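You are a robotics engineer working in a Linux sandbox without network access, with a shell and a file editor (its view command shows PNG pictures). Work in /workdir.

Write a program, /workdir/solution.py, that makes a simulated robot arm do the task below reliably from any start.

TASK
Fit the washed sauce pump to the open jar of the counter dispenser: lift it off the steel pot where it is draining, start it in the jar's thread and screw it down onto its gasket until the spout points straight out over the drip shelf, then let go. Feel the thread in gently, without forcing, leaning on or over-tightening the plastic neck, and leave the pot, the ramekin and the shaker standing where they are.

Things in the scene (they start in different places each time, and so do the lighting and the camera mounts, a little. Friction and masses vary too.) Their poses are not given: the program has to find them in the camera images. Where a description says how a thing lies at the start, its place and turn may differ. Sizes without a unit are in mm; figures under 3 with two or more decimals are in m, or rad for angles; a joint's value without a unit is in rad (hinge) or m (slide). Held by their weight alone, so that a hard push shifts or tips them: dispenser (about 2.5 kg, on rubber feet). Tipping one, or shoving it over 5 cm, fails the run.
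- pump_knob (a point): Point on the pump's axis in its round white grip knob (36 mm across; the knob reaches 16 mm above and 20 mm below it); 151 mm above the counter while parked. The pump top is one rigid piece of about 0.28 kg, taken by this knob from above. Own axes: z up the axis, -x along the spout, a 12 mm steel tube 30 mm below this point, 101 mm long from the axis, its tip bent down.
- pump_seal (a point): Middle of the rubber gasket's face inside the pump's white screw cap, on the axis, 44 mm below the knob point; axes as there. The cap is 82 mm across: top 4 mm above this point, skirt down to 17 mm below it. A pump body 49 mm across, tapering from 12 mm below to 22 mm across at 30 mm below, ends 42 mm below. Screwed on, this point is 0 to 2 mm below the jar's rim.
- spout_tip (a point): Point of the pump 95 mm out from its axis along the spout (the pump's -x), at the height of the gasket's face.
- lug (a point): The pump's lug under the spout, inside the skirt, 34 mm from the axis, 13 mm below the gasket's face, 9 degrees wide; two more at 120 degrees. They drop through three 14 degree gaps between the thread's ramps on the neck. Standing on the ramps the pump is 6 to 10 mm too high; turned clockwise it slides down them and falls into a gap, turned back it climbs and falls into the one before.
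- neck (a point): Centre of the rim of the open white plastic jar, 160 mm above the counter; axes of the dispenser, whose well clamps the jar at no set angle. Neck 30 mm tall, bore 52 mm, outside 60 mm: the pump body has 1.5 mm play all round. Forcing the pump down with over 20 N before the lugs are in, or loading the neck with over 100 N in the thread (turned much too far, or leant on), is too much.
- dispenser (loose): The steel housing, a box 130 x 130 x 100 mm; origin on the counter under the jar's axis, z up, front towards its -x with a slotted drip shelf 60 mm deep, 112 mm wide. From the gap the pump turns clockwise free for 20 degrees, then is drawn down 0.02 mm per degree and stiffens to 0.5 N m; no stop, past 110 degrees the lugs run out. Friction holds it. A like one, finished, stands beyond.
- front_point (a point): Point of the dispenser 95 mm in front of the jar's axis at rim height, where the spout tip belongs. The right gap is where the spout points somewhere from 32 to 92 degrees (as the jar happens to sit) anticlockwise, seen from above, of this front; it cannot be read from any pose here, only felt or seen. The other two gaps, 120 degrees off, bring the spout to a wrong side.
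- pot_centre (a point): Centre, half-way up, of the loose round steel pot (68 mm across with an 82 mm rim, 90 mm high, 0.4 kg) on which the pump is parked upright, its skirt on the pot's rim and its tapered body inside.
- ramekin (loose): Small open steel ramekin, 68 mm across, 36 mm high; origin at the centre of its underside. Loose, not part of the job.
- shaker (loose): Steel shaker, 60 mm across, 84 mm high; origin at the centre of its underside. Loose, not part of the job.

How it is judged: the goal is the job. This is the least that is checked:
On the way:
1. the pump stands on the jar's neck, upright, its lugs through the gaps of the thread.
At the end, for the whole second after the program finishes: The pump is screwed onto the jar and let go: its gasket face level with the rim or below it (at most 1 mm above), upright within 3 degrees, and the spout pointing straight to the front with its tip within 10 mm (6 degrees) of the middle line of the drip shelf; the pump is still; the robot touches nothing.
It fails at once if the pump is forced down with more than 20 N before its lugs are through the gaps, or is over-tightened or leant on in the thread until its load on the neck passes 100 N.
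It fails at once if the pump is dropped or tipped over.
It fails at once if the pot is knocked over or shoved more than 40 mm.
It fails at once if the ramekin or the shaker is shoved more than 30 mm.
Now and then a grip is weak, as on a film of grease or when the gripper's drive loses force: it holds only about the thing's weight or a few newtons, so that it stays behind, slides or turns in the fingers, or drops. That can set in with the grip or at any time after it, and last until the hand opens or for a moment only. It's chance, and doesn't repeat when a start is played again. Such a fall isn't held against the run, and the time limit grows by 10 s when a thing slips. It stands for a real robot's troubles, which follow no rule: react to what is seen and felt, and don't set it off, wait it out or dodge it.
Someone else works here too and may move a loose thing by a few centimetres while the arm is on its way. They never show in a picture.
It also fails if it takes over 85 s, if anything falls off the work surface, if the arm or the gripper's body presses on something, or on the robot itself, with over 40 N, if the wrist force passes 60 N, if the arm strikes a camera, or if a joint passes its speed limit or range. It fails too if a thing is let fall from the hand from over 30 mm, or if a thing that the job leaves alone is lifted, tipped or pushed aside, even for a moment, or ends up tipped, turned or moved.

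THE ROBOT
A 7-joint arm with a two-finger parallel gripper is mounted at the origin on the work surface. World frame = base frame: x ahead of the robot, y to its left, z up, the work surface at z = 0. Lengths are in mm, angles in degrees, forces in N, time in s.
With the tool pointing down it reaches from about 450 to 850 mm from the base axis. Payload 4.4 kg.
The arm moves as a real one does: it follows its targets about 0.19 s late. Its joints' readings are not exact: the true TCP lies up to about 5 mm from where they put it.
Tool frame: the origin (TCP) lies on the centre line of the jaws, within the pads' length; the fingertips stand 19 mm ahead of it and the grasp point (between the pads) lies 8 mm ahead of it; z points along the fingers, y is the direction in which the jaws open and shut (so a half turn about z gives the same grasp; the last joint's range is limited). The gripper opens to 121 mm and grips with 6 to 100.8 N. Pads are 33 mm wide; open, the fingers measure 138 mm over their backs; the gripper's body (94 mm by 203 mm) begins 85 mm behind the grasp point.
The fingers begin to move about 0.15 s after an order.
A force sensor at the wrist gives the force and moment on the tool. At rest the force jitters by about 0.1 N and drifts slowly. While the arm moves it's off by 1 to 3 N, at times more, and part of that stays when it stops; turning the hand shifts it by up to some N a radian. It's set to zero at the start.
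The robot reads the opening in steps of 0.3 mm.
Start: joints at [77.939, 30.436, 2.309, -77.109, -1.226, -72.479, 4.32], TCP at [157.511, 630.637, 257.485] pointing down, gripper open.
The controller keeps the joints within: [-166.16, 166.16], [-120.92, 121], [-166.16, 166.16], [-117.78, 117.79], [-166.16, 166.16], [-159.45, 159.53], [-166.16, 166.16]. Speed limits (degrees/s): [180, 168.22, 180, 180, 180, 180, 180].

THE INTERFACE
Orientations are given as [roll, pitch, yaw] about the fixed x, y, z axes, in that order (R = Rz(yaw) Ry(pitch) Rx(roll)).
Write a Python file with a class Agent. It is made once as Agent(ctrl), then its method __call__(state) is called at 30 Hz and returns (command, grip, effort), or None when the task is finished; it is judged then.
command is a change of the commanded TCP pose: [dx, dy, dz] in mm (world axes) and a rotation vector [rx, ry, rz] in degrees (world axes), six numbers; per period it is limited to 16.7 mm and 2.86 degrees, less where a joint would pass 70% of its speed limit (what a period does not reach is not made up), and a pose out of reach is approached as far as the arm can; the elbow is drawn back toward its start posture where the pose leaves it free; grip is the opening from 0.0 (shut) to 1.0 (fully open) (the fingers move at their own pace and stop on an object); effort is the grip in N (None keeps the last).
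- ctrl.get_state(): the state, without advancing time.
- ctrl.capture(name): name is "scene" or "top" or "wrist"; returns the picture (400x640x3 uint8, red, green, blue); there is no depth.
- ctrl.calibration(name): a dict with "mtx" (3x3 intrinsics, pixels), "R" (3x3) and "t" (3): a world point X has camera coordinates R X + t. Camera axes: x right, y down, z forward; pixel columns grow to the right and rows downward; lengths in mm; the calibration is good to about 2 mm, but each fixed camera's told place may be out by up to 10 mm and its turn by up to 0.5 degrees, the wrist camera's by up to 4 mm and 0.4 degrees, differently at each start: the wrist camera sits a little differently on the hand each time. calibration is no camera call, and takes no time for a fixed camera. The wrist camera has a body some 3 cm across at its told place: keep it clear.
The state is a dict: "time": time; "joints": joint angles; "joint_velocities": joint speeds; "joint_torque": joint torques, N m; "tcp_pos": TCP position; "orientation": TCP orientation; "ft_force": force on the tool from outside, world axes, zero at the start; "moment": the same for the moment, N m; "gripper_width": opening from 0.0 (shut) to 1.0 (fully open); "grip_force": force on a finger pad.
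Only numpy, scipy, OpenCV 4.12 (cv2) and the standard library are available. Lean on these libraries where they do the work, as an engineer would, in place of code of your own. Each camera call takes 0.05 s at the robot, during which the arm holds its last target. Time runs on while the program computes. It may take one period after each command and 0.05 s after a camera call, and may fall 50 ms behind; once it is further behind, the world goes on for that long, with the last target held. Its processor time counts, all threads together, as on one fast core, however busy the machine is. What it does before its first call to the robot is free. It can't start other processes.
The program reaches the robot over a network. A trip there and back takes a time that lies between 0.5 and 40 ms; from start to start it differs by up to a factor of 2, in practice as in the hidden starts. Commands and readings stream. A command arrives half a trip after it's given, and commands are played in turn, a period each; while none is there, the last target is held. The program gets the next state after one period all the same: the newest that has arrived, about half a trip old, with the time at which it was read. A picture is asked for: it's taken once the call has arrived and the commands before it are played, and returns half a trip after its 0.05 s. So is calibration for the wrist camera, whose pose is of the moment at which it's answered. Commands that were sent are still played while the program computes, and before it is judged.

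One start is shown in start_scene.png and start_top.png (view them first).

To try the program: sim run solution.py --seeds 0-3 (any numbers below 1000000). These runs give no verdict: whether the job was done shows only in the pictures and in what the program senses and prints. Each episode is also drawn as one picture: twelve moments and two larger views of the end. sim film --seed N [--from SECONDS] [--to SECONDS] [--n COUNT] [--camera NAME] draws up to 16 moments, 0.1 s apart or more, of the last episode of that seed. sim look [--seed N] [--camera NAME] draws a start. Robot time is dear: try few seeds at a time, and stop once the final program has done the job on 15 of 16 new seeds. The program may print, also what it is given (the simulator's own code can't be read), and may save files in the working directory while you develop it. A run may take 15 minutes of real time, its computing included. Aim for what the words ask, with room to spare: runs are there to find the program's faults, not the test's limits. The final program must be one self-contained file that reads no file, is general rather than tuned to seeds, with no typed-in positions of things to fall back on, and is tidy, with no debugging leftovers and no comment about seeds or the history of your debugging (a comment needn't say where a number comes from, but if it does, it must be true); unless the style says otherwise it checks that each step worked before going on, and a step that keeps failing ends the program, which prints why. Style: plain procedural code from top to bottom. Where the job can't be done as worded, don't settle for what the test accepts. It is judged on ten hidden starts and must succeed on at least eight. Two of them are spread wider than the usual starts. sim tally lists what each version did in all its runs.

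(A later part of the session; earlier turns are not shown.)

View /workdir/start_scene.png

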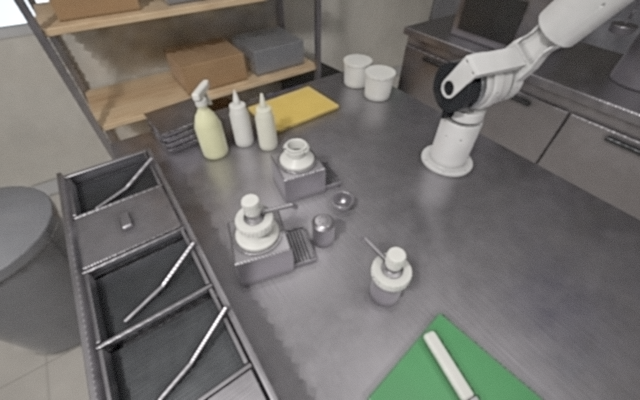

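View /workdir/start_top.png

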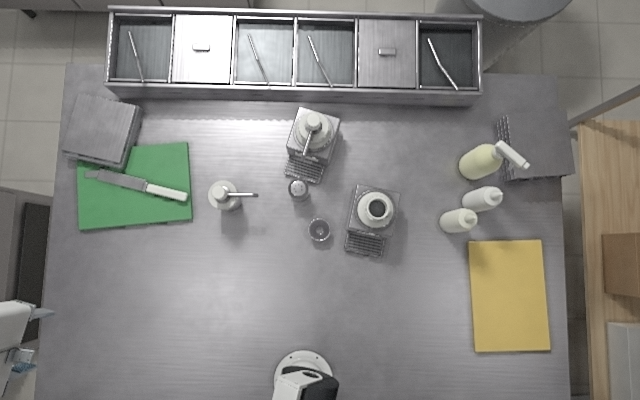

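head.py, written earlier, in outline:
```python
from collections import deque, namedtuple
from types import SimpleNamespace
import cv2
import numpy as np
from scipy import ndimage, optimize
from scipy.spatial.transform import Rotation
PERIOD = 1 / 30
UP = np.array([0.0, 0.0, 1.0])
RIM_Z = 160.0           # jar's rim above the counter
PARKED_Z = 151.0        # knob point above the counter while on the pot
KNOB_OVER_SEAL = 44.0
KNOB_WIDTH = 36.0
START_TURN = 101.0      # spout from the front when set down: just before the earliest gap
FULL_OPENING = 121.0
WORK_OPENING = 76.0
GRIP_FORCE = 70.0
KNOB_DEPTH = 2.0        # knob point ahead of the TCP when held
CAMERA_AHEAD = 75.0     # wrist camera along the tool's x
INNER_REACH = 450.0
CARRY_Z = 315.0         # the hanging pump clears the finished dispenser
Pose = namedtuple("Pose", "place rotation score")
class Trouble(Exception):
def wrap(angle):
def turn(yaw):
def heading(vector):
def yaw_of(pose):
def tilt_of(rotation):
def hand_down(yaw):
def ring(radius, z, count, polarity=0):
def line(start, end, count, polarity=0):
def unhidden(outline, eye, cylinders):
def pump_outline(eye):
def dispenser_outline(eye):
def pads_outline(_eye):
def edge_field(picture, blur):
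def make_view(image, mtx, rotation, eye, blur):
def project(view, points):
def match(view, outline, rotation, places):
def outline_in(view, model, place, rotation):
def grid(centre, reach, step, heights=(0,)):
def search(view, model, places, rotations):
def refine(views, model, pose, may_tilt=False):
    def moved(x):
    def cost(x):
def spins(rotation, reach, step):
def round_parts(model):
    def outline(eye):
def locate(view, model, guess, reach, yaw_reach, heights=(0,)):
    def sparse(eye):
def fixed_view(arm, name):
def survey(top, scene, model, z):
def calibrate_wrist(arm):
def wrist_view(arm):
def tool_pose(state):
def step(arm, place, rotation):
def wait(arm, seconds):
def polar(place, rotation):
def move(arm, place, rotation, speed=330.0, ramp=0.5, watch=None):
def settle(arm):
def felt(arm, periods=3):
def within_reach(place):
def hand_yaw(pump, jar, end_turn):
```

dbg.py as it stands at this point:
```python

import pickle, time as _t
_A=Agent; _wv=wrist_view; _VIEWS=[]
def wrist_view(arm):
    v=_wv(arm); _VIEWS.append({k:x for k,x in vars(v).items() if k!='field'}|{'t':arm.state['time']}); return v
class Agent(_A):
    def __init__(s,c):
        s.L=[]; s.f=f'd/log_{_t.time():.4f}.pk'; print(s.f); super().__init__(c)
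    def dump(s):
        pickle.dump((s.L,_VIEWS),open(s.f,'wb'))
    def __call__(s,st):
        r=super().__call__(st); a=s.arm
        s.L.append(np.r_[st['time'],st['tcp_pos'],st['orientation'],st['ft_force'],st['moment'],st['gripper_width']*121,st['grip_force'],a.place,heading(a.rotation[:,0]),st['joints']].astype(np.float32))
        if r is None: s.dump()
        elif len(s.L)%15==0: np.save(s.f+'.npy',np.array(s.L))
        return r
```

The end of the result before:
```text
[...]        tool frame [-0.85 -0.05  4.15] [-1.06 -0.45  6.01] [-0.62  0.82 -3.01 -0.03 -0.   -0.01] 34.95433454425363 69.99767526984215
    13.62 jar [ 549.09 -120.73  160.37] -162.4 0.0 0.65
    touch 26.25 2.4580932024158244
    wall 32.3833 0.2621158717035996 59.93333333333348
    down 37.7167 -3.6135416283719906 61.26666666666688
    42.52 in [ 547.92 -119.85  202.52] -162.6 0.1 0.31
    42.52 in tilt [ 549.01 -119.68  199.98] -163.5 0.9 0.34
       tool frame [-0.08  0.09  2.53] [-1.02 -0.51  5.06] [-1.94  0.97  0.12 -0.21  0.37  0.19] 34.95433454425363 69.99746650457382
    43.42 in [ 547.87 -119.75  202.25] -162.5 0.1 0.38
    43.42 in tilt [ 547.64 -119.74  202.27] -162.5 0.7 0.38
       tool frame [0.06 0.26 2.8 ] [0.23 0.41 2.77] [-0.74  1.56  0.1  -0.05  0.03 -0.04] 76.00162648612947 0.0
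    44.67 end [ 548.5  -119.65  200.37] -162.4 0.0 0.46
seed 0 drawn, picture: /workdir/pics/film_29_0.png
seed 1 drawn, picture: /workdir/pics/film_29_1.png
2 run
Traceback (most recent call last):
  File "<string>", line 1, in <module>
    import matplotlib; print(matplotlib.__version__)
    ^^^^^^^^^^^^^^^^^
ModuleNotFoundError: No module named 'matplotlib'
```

```bash
cd /workdir; sed -i "s|s.f=f'd/log_{_t.time():.4f}.pk'|s.f='d/log_%.4f.pk'%abs(c.calibration('top')['t'][0])|" dbg.py; ls d | grep L
cat > plot.py <<'E'
import sys,numpy as np,cv2
L=np.load(f'd/L{sys.argv[1]}.npy'); t0,t1=float(sys.argv[2]),float(sys.argv[3]); L=L[(L[:,0]>=t0)&(L[:,0]<=t1)]; t=L[:,0]
uw=lambda a:np.degrees(np.unwrap(np.radians(a)))
P=[('z meas/cmd',[L[:,3],L[:,17]]),('z cmd-meas',[L[:,17]-L[:,3]]),('x,y meas; x,y cmd',[L[:,1]-L[0,15],L[:,2]-L[0,16],L[:,15]-L[0,15],L[:,16]-L[0,16]]),('yaw',[uw(L[:,6]),uw(L[:,18])]),('F',L[:,7:10].T),('M',L[:,10:13].T),('grip',[L[:,13],L[:,14]])]
W,H=1500,200; im=np.full((H*len(P),W,3),255,np.uint8); C=[(0,0,255),(0,160,0),(255,0,0),(0,0,0)]
for i,(n,ys) in enumerate(P):
    lo,hi=np.min(ys),np.max(ys)+1e-6; X=lambda t:60+(t-t0)/(t1-t0)*(W-70); Y=lambda y:i*H+H-12-(y-lo)/(hi-lo)*(H-24)
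    for g in np.linspace(lo,hi,5): cv2.line(im,(60,int(Y(g))),(W,int(Y(g))),(220,)*3); cv2.putText(im,'%.2f'%g,(0,int(Y(g))+4),0,.42,(0,0,0))
    for g in np.arange(np.ceil(t0),t1): cv2.line(im,(int(X(g)),i*H),(int(X(g)),i*H+H),(230,)*3); cv2.putText(im,'%d'%g,(int(X(g)),i*H+H-2),0,.35,(0,0,0))
    for y,c in zip(ys,C): cv2.polylines(im,[np.c_[X(t),Y(y)].astype(np.int32)],False,c,1,cv2.LINE_AA)
    cv2.putText(im,n,(70,i*H+18),0,.55,(120,0,120))
cv2.imwrite(sys.argv[4] if len(sys.argv)>4 else 'm.png',im)
E
cat > views.py <<'E'
import sys,pickle,numpy as np,cv2
V=pickle.load(open(f'd/L{sys.argv[1]}.pk','rb'))[1]; I=[]
for v in V:
    im=v['image'][:290,100:540,::-1].copy(); cv2.putText(im,'%.1f'%v['t'],(5,20),0,.6,(0,0,255)); I.append(im)
while len(I)%4: I.append(I[0]*0)
cv2.imwrite('m2.png',np.vstack([np.hstack(I[i:i+4]) for i in range(0,len(I),4)]))
E
s=$(ls d/L?.npy | head -1 | tr -dc 0-9); python3 plot.py $s 17 45; python3 views.py $s
```

View /workdir/m.png

View /workdir/m2.png

View /workdir/pics/film_29_1.png

```text
L0.npy
L0.pk
```

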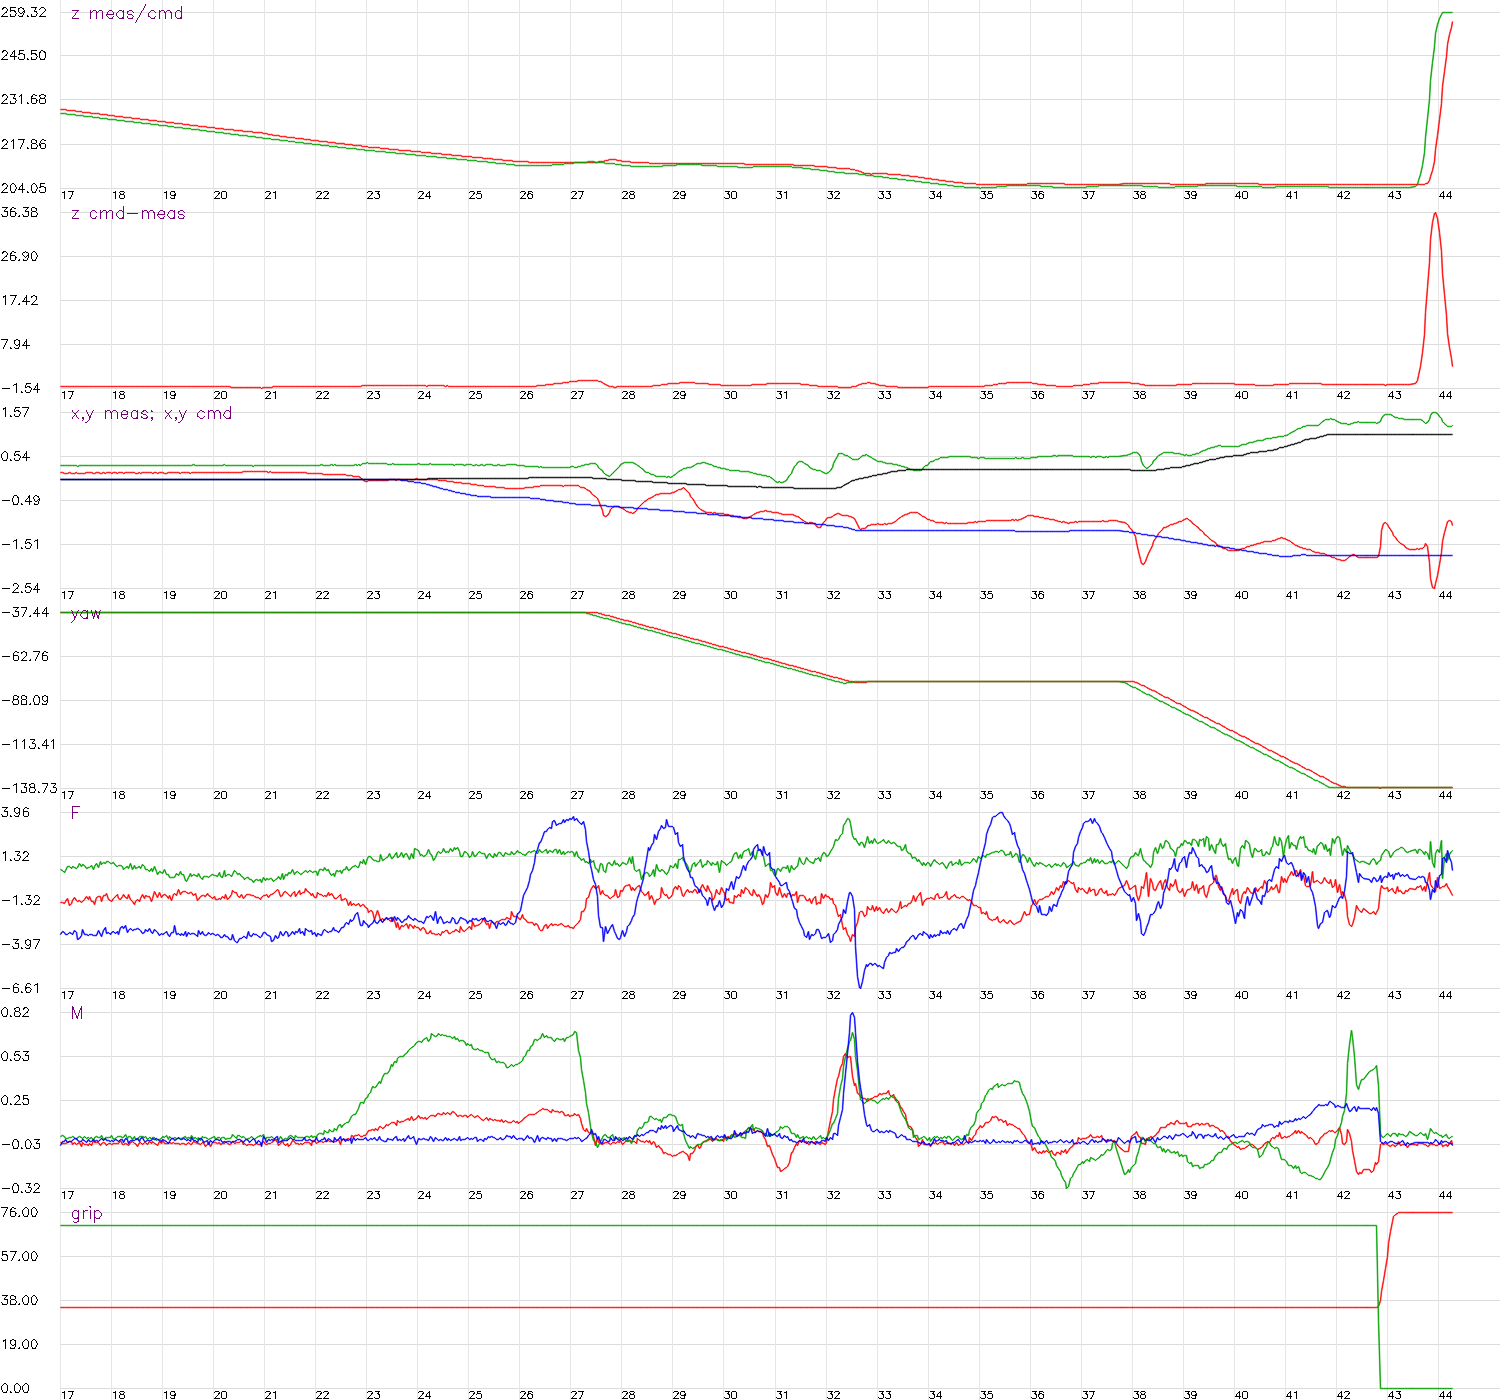

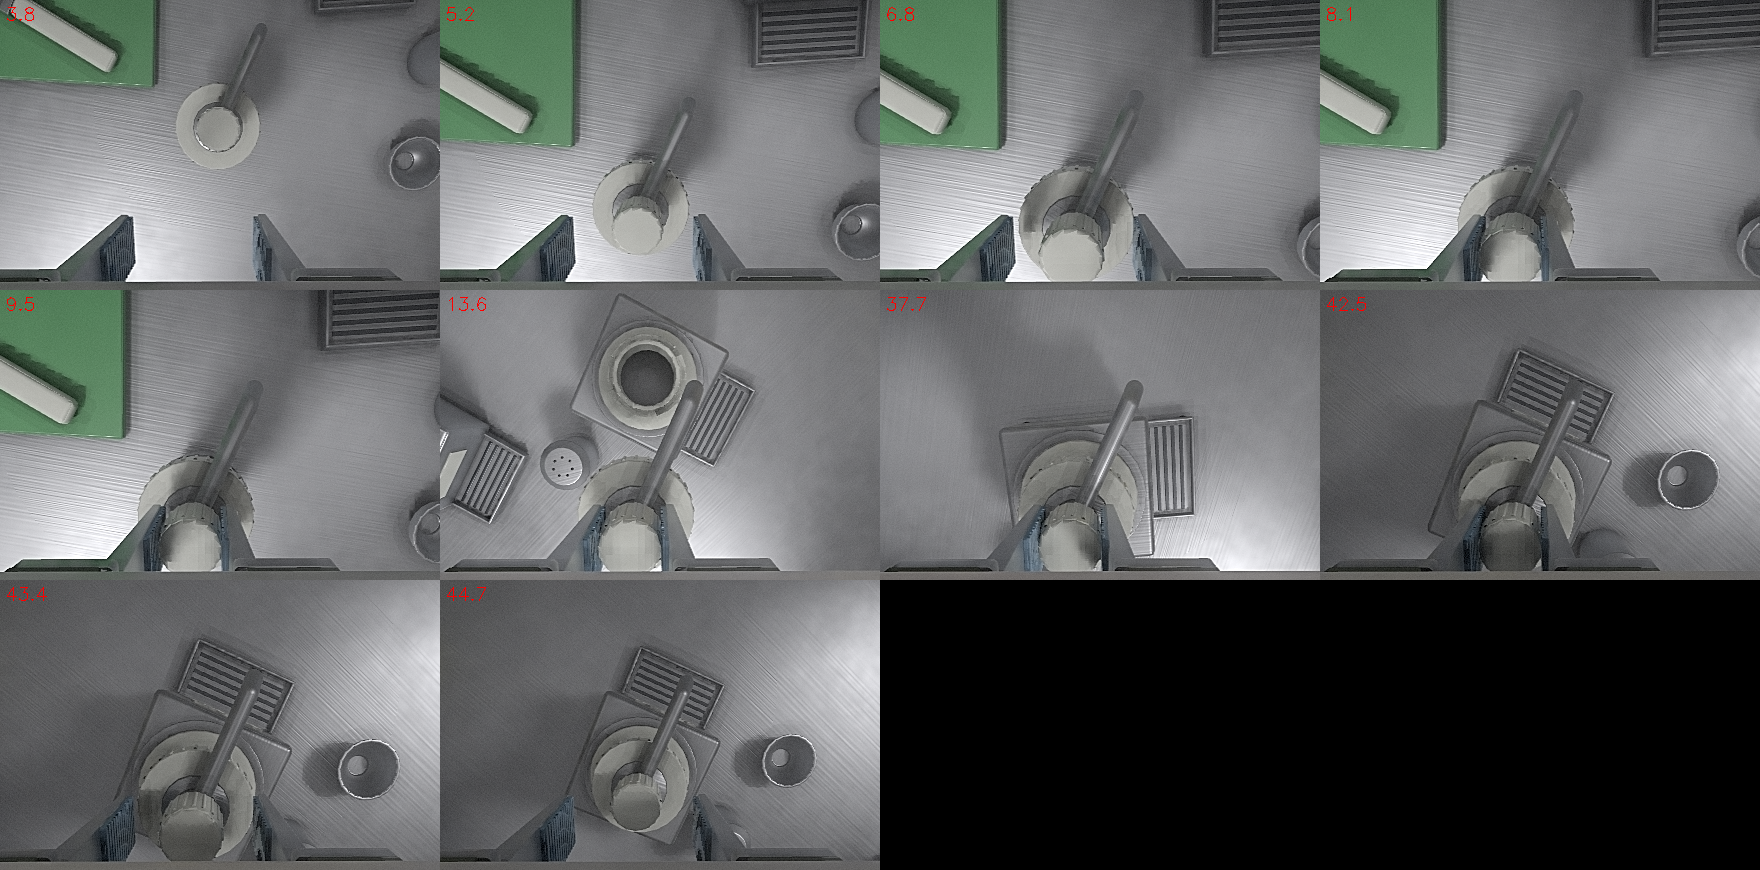

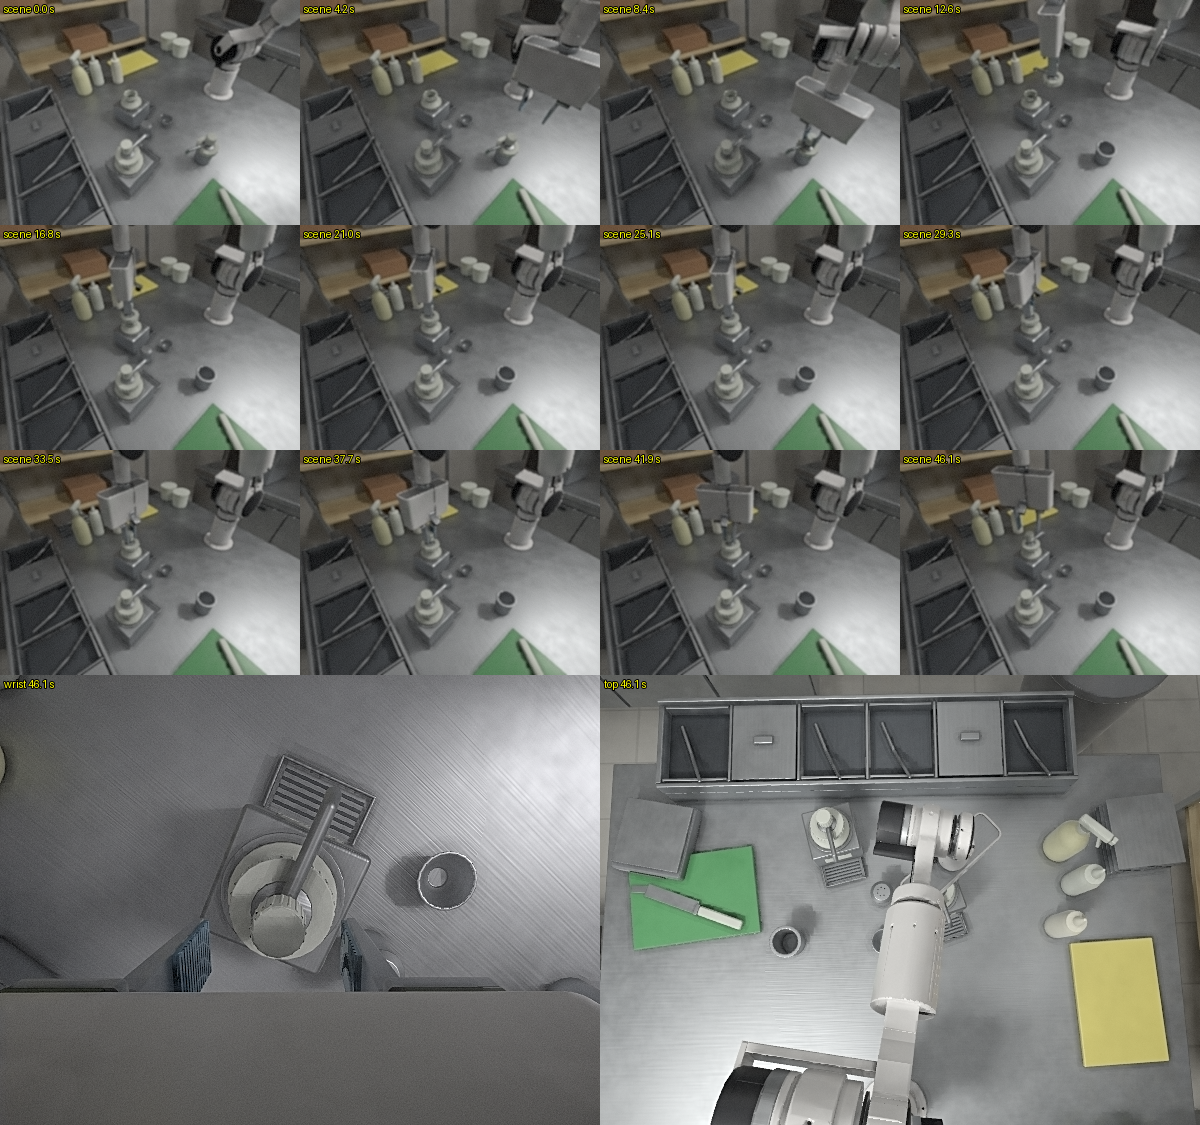

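```bash
cd /workdir; mv d/L0.pk d/v1_1.pk; cat > t5.py <<'E'
from head import *
import head,pickle
np.set_printoptions(precision=2,suppress=True,linewidth=200)
def load(f):
    V=[]
    for d in pickle.load(open(f,'rb'))[1]:
        v=make_view(d['image'],d['mtx'],d['rotation'],d['eye'],.9); v.tool_place=d['tool_place']; v.tool_rotation=d['tool_rotation']; v.t=d['t']; V.append(v)
    return V
def draw(view, model, p, z=4, h=110):
    o=outline_in(view,model,p.place,p.rotation)
    px = project(view, o[:, :3] @ p.rotation.T + p.place); c = px.mean(0)
    M = np.array([[z,0,z*(h-c[0])],[0,z,z*(h-c[1])]])
    im = cv2.warpAffine(view.image[..., ::-1].copy(), M, (int(2*h*z),)*2, flags=cv2.INTER_CUBIC)
    for q in px: cv2.circle(im, tuple(np.round(M@[*q,1]).astype(int)), 1, (0,0,255), -1)
    return im
if __name__=='__main__':
    V=load('d/v1_1.pk'); I=[]
    for i in (0,1,2):
        p=Pose(np.array([432.35,260.54,149.35]),turn(-14.2),0); I.append(draw(V[i],pump_outline,p,3))
    p=Pose(np.array([548.5,-119.65,202]),turn(-162.4),0)
    I+=[draw(V[i],pump_outline,p,3) for i in (7,8,9)]
    cv2.imwrite('m.png',np.vstack([np.hstack(I[:3]),np.hstack(I[3:])]))
E
python3 t5.py
```

View /workdir/m.png

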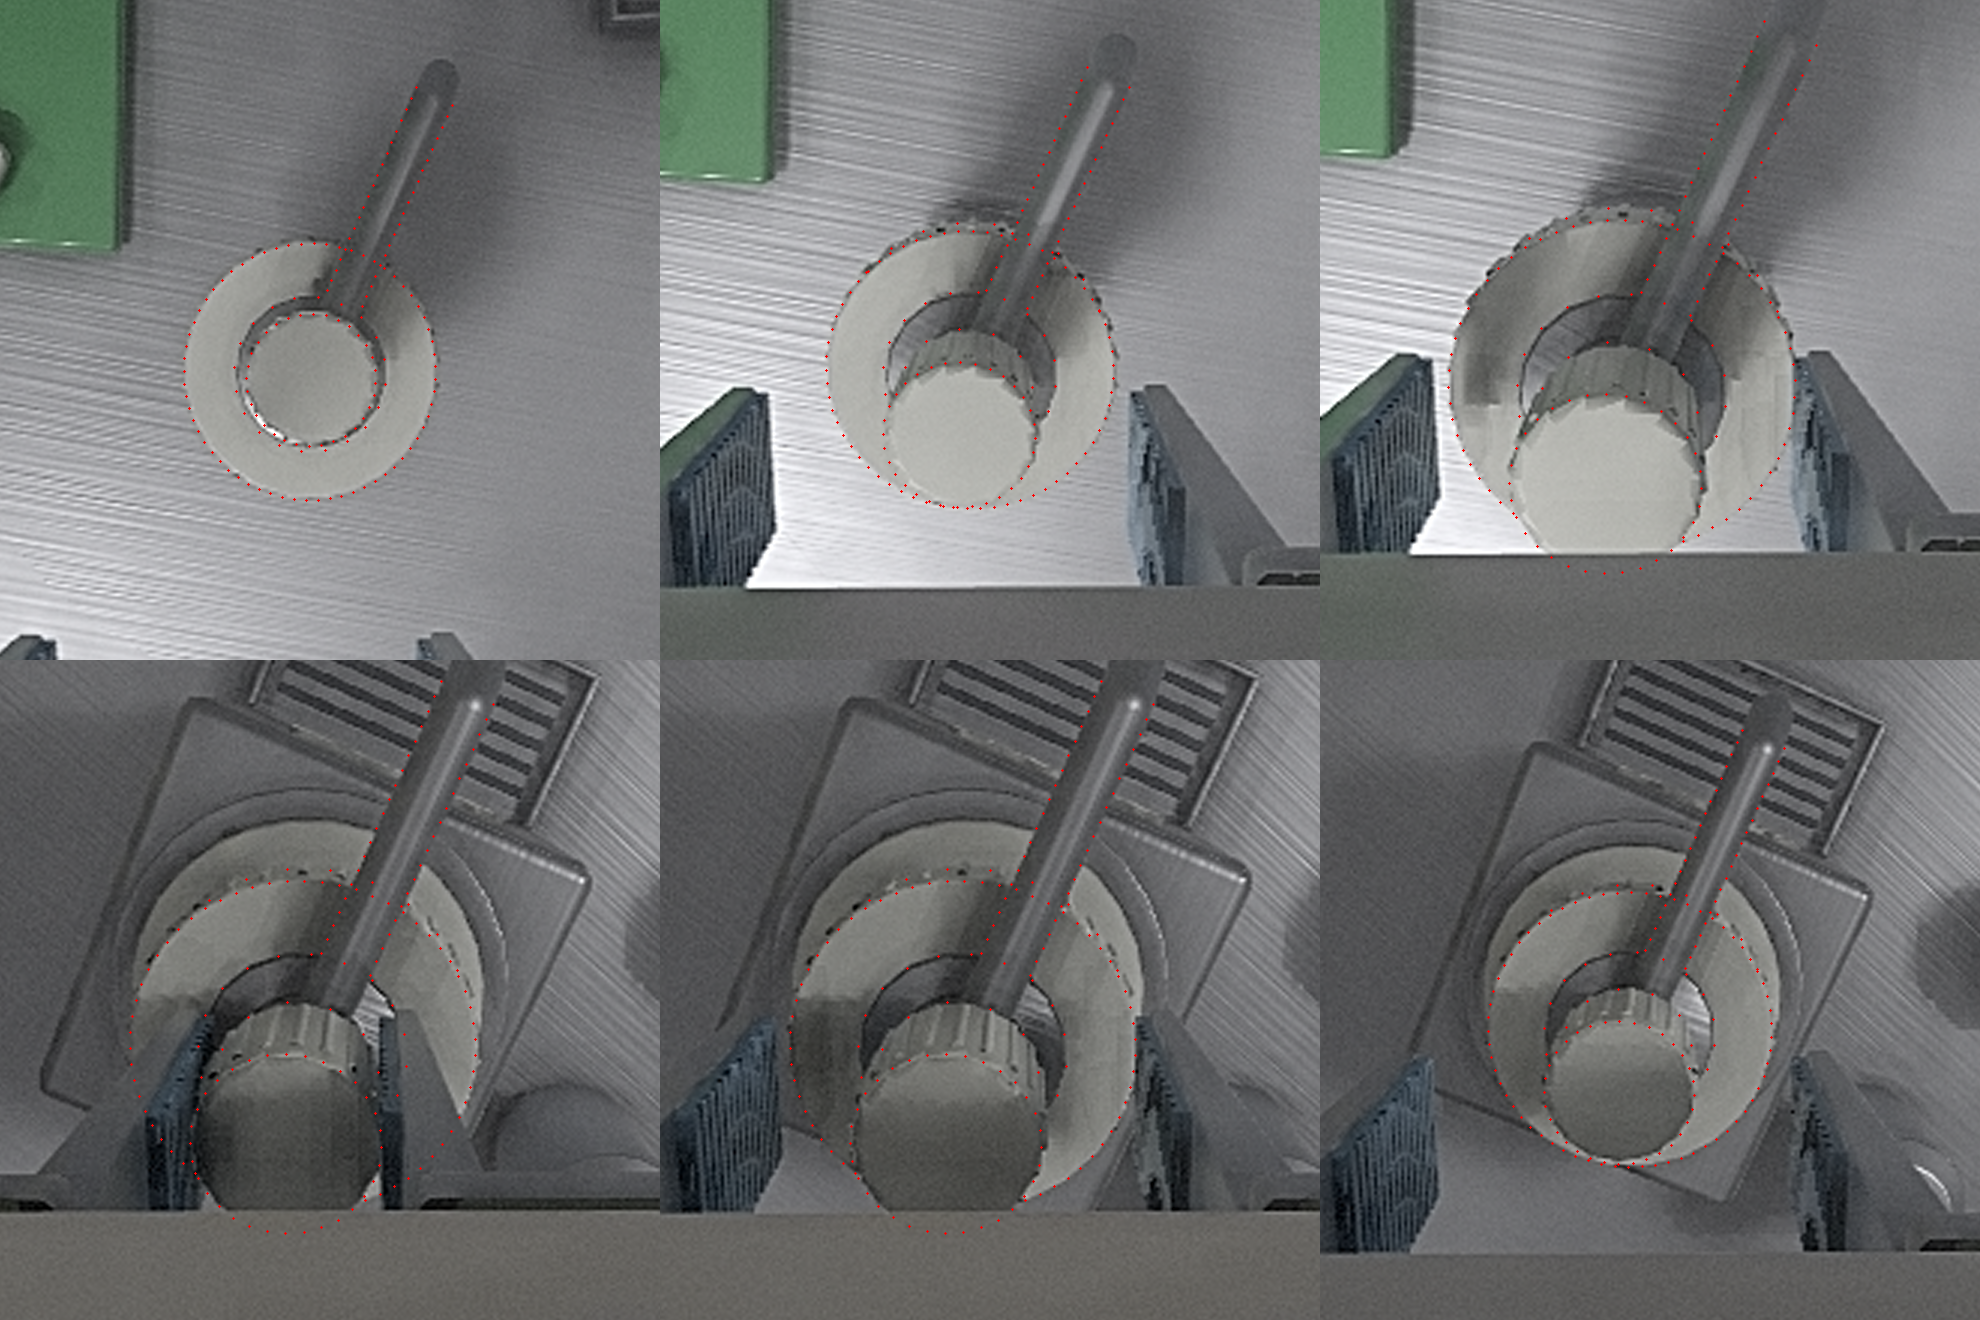

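```bash
cd /workdir; cat > t6.py <<'E'
from t5 import *
V=load('d/v1_1.pk'); D=pickle.load(open('d/p2.pk','rb'))
C=[(V[i],Pose(np.array([432.35,260.54,149.35]),turn(-14.2),0)) for i in (0,1,2,3)]+[(V[4],Pose(np.array([432.6,261.5,165]),turn(-14.2),0)),(V[5],Pose(np.array([480.4,-41.6,283]),turn(-69.7),0))]+[(V[i],Pose(np.array([548.3,-119.65,202]),turn(-162.4),0)) for i in (7,8,9)]
for i,p in ((3,[563.1,-164.4,149.7]),(4,[563.1,-164.4,149.7]),(6,[564.2,-161.5,150.4])):
    k=D[i][1]; C.append((make_view(D[i][0],k['mtx'],k['R'],-k['R'].T@k['t'],.9),Pose(np.array(p),turn(152.3),0)))
def mk(band,out,tip):
    def f(eye):
        a=np.cross([1,0,0],eye-[60,0,-30]); a/=np.linalg.norm(a); P=[]
        for o in band: P.append(line(o*a+[26,0,-30],o*a+[90,0,-30],16))
        for o in out:
            l=line(o*a+[44,0,-30],o*a+[90,0,-30],10); l[:,3:6]=a; P.append(l)
        if tip:
            r=ring(6,tip[1],16); r=r[r[:,0]>-1]; r[:,0]+=tip[0]; P.append(r)
        return np.vstack(P)
    return f
ys=np.arange(-15,15.1,.5)
for name,f in dict(old=mk((-6,6),(),0),band=mk((-5.8,-3,0,3,5.8),(),0),bo=mk((-5.8,-3,0,3,5.8),(-9,9),0),b2=mk((-5.8,-2.5,2.5,5.8),(-9,9),0),b3=mk((-5.8,5.8,-5.8,5.8,-3,0,3),(-9,9),0)).items():
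    r=[]
    for v,p in C:
        s=np.array([match(v,outline_in(v,f,p.place,p.rotation@turn(y)),p.rotation@turn(y),p.place[None])[0] for y in ys])
        r.append('%4.1f(%.2f/%.2f)'%(ys[s.argmax()],s[abs(ys)<=1.5].max(),s[abs(ys)>=3.5].max()))
    print(name,*r)
def tipm(x,z):
    r=ring(6,z,16); r=r[r[:,0]>-1]; r[:,0]+=x; return r
X=np.arange(88,110,1.);Z=np.arange(-60,-25,2.)
S=np.array([[np.mean([match(v,tipm(x,z),p.rotation,p.place[None])[0] for v,p in C]) for z in Z] for x in X]); i,j=np.unravel_index(S.argmax(),S.shape);print(X[i],Z[j],S.max())
for X,Z in ((np.arange(21,28,.25),np.arange(-42,-30,1.)),(np.arange(16,20,.25),np.arange(12,20,1.)),(np.arange(16,20,.25),np.arange(-24,-16,1.)),(np.arange(39,43,.25),np.arange(-44,-36,1.)),(np.arange(39,43,.25),np.arange(-66,-54,1.))):
  S=np.array([[np.mean([match(v,unhidden(ring(x,z,60),p.rotation.T@(v.eye-p.place),[(16,-20,12),(39,-54,-45)]),p.rotation,p.place[None])[0] for v,p in C]) for z in Z] for x in X]); i,j=np.unravel_index(S.argmax(),S.shape);print(X[i],Z[j],S.max())
E
python3 t6.py
```

```text
old  0.0(0.39/0.35)  5.5(0.22/0.30)  0.0(0.37/0.22)  0.5(0.38/0.23)  0.0(0.33/0.28)  0.0(0.54/0.39) -0.5(0.34/0.12)  0.0(0.33/0.14)  0.5(0.36/0.19)  0.0(0.74/0.37)  0.0(0.77/0.34)  0.0(0.79/0.31)
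band  0.5(0.42/0.29)  0.0(0.37/0.28)  0.0(0.32/0.23)  0.5(0.32/0.21)  0.0(0.33/0.22)  0.0(0.55/0.41) -0.5(0.41/0.19) -0.5(0.41/0.20)  0.0(0.44/0.26)  0.0(0.69/0.47) -0.5(0.68/0.47) -0.5(0.67/0.44)
bo  0.5(0.34/0.22)  0.0(0.31/0.21)  0.0(0.28/0.18)  0.5(0.27/0.16)  0.0(0.29/0.17)  0.0(0.43/0.27) -0.5(0.43/0.16) -0.5(0.44/0.17)  0.0(0.45/0.21)  0.0(0.57/0.34) -0.5(0.56/0.34) -0.5(0.55/0.31)
b2  0.0(0.36/0.19) -0.5(0.32/0.17)  0.0(0.33/0.17)  0.0(0.32/0.15) -0.5(0.33/0.14)  0.0(0.42/0.23) -0.5(0.47/0.11) -0.5(0.47/0.14)  0.0(0.47/0.18) -0.5(0.57/0.27) -0.5(0.58/0.28) -0.5(0.57/0.26)
b3  0.5(0.35/0.22)  0.0(0.29/0.21)  0.0(0.30/0.19)  0.5(0.30/0.17)  0.0(0.30/0.16)  0.0(0.46/0.27) -0.5(0.41/0.14) -0.5(0.41/0.14)  0.0(0.43/0.20)  0.0(0.61/0.35) -0.5(0.60/0.33)  0.0(0.60/0.31)
97.0 -42.0 0.5071633
24.5 -38.0 0.39317217
17.0 16.0 0.40658388
Traceback (most recent call last):
  File "/workdir/t6.py", line 28, in <module>
    S=np.array([[np.mean([match(v,unhidden(ring(x,z,60),p.rotation.T@(v.eye-p.place),[(16,-20,12),(39,-54,-45)]),p.rotation,p.place[None])[0] for v,p in C]) for z in Z] for x in X]); i,j=np.unravel_index(S.argmax(),S.shape);print(X[i],Z[j],S.max())
                          ~~~~~^^^^^^^^^^^^^^^^^^^^^^^^^^^^^^^^^^^^^^^^^^^^^^^^^^^^^^^^^^^^^^^^^^^^^^^^^^^^^^^^^^^^^^^^^^^^^^^^^^^^^^^^^^^
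  File "/workdir/head.py", line 168, in match
    seen = cv2.remap(view.field, pixels, None, cv2.INTER_LINEAR)
cv2.error: OpenCV(4.12.0) /io/opencv/modules/imgproc/src/imgwarp.cpp:1703: error: (-215:Assertion failed) !_map1.empty() in function 'remap'
```

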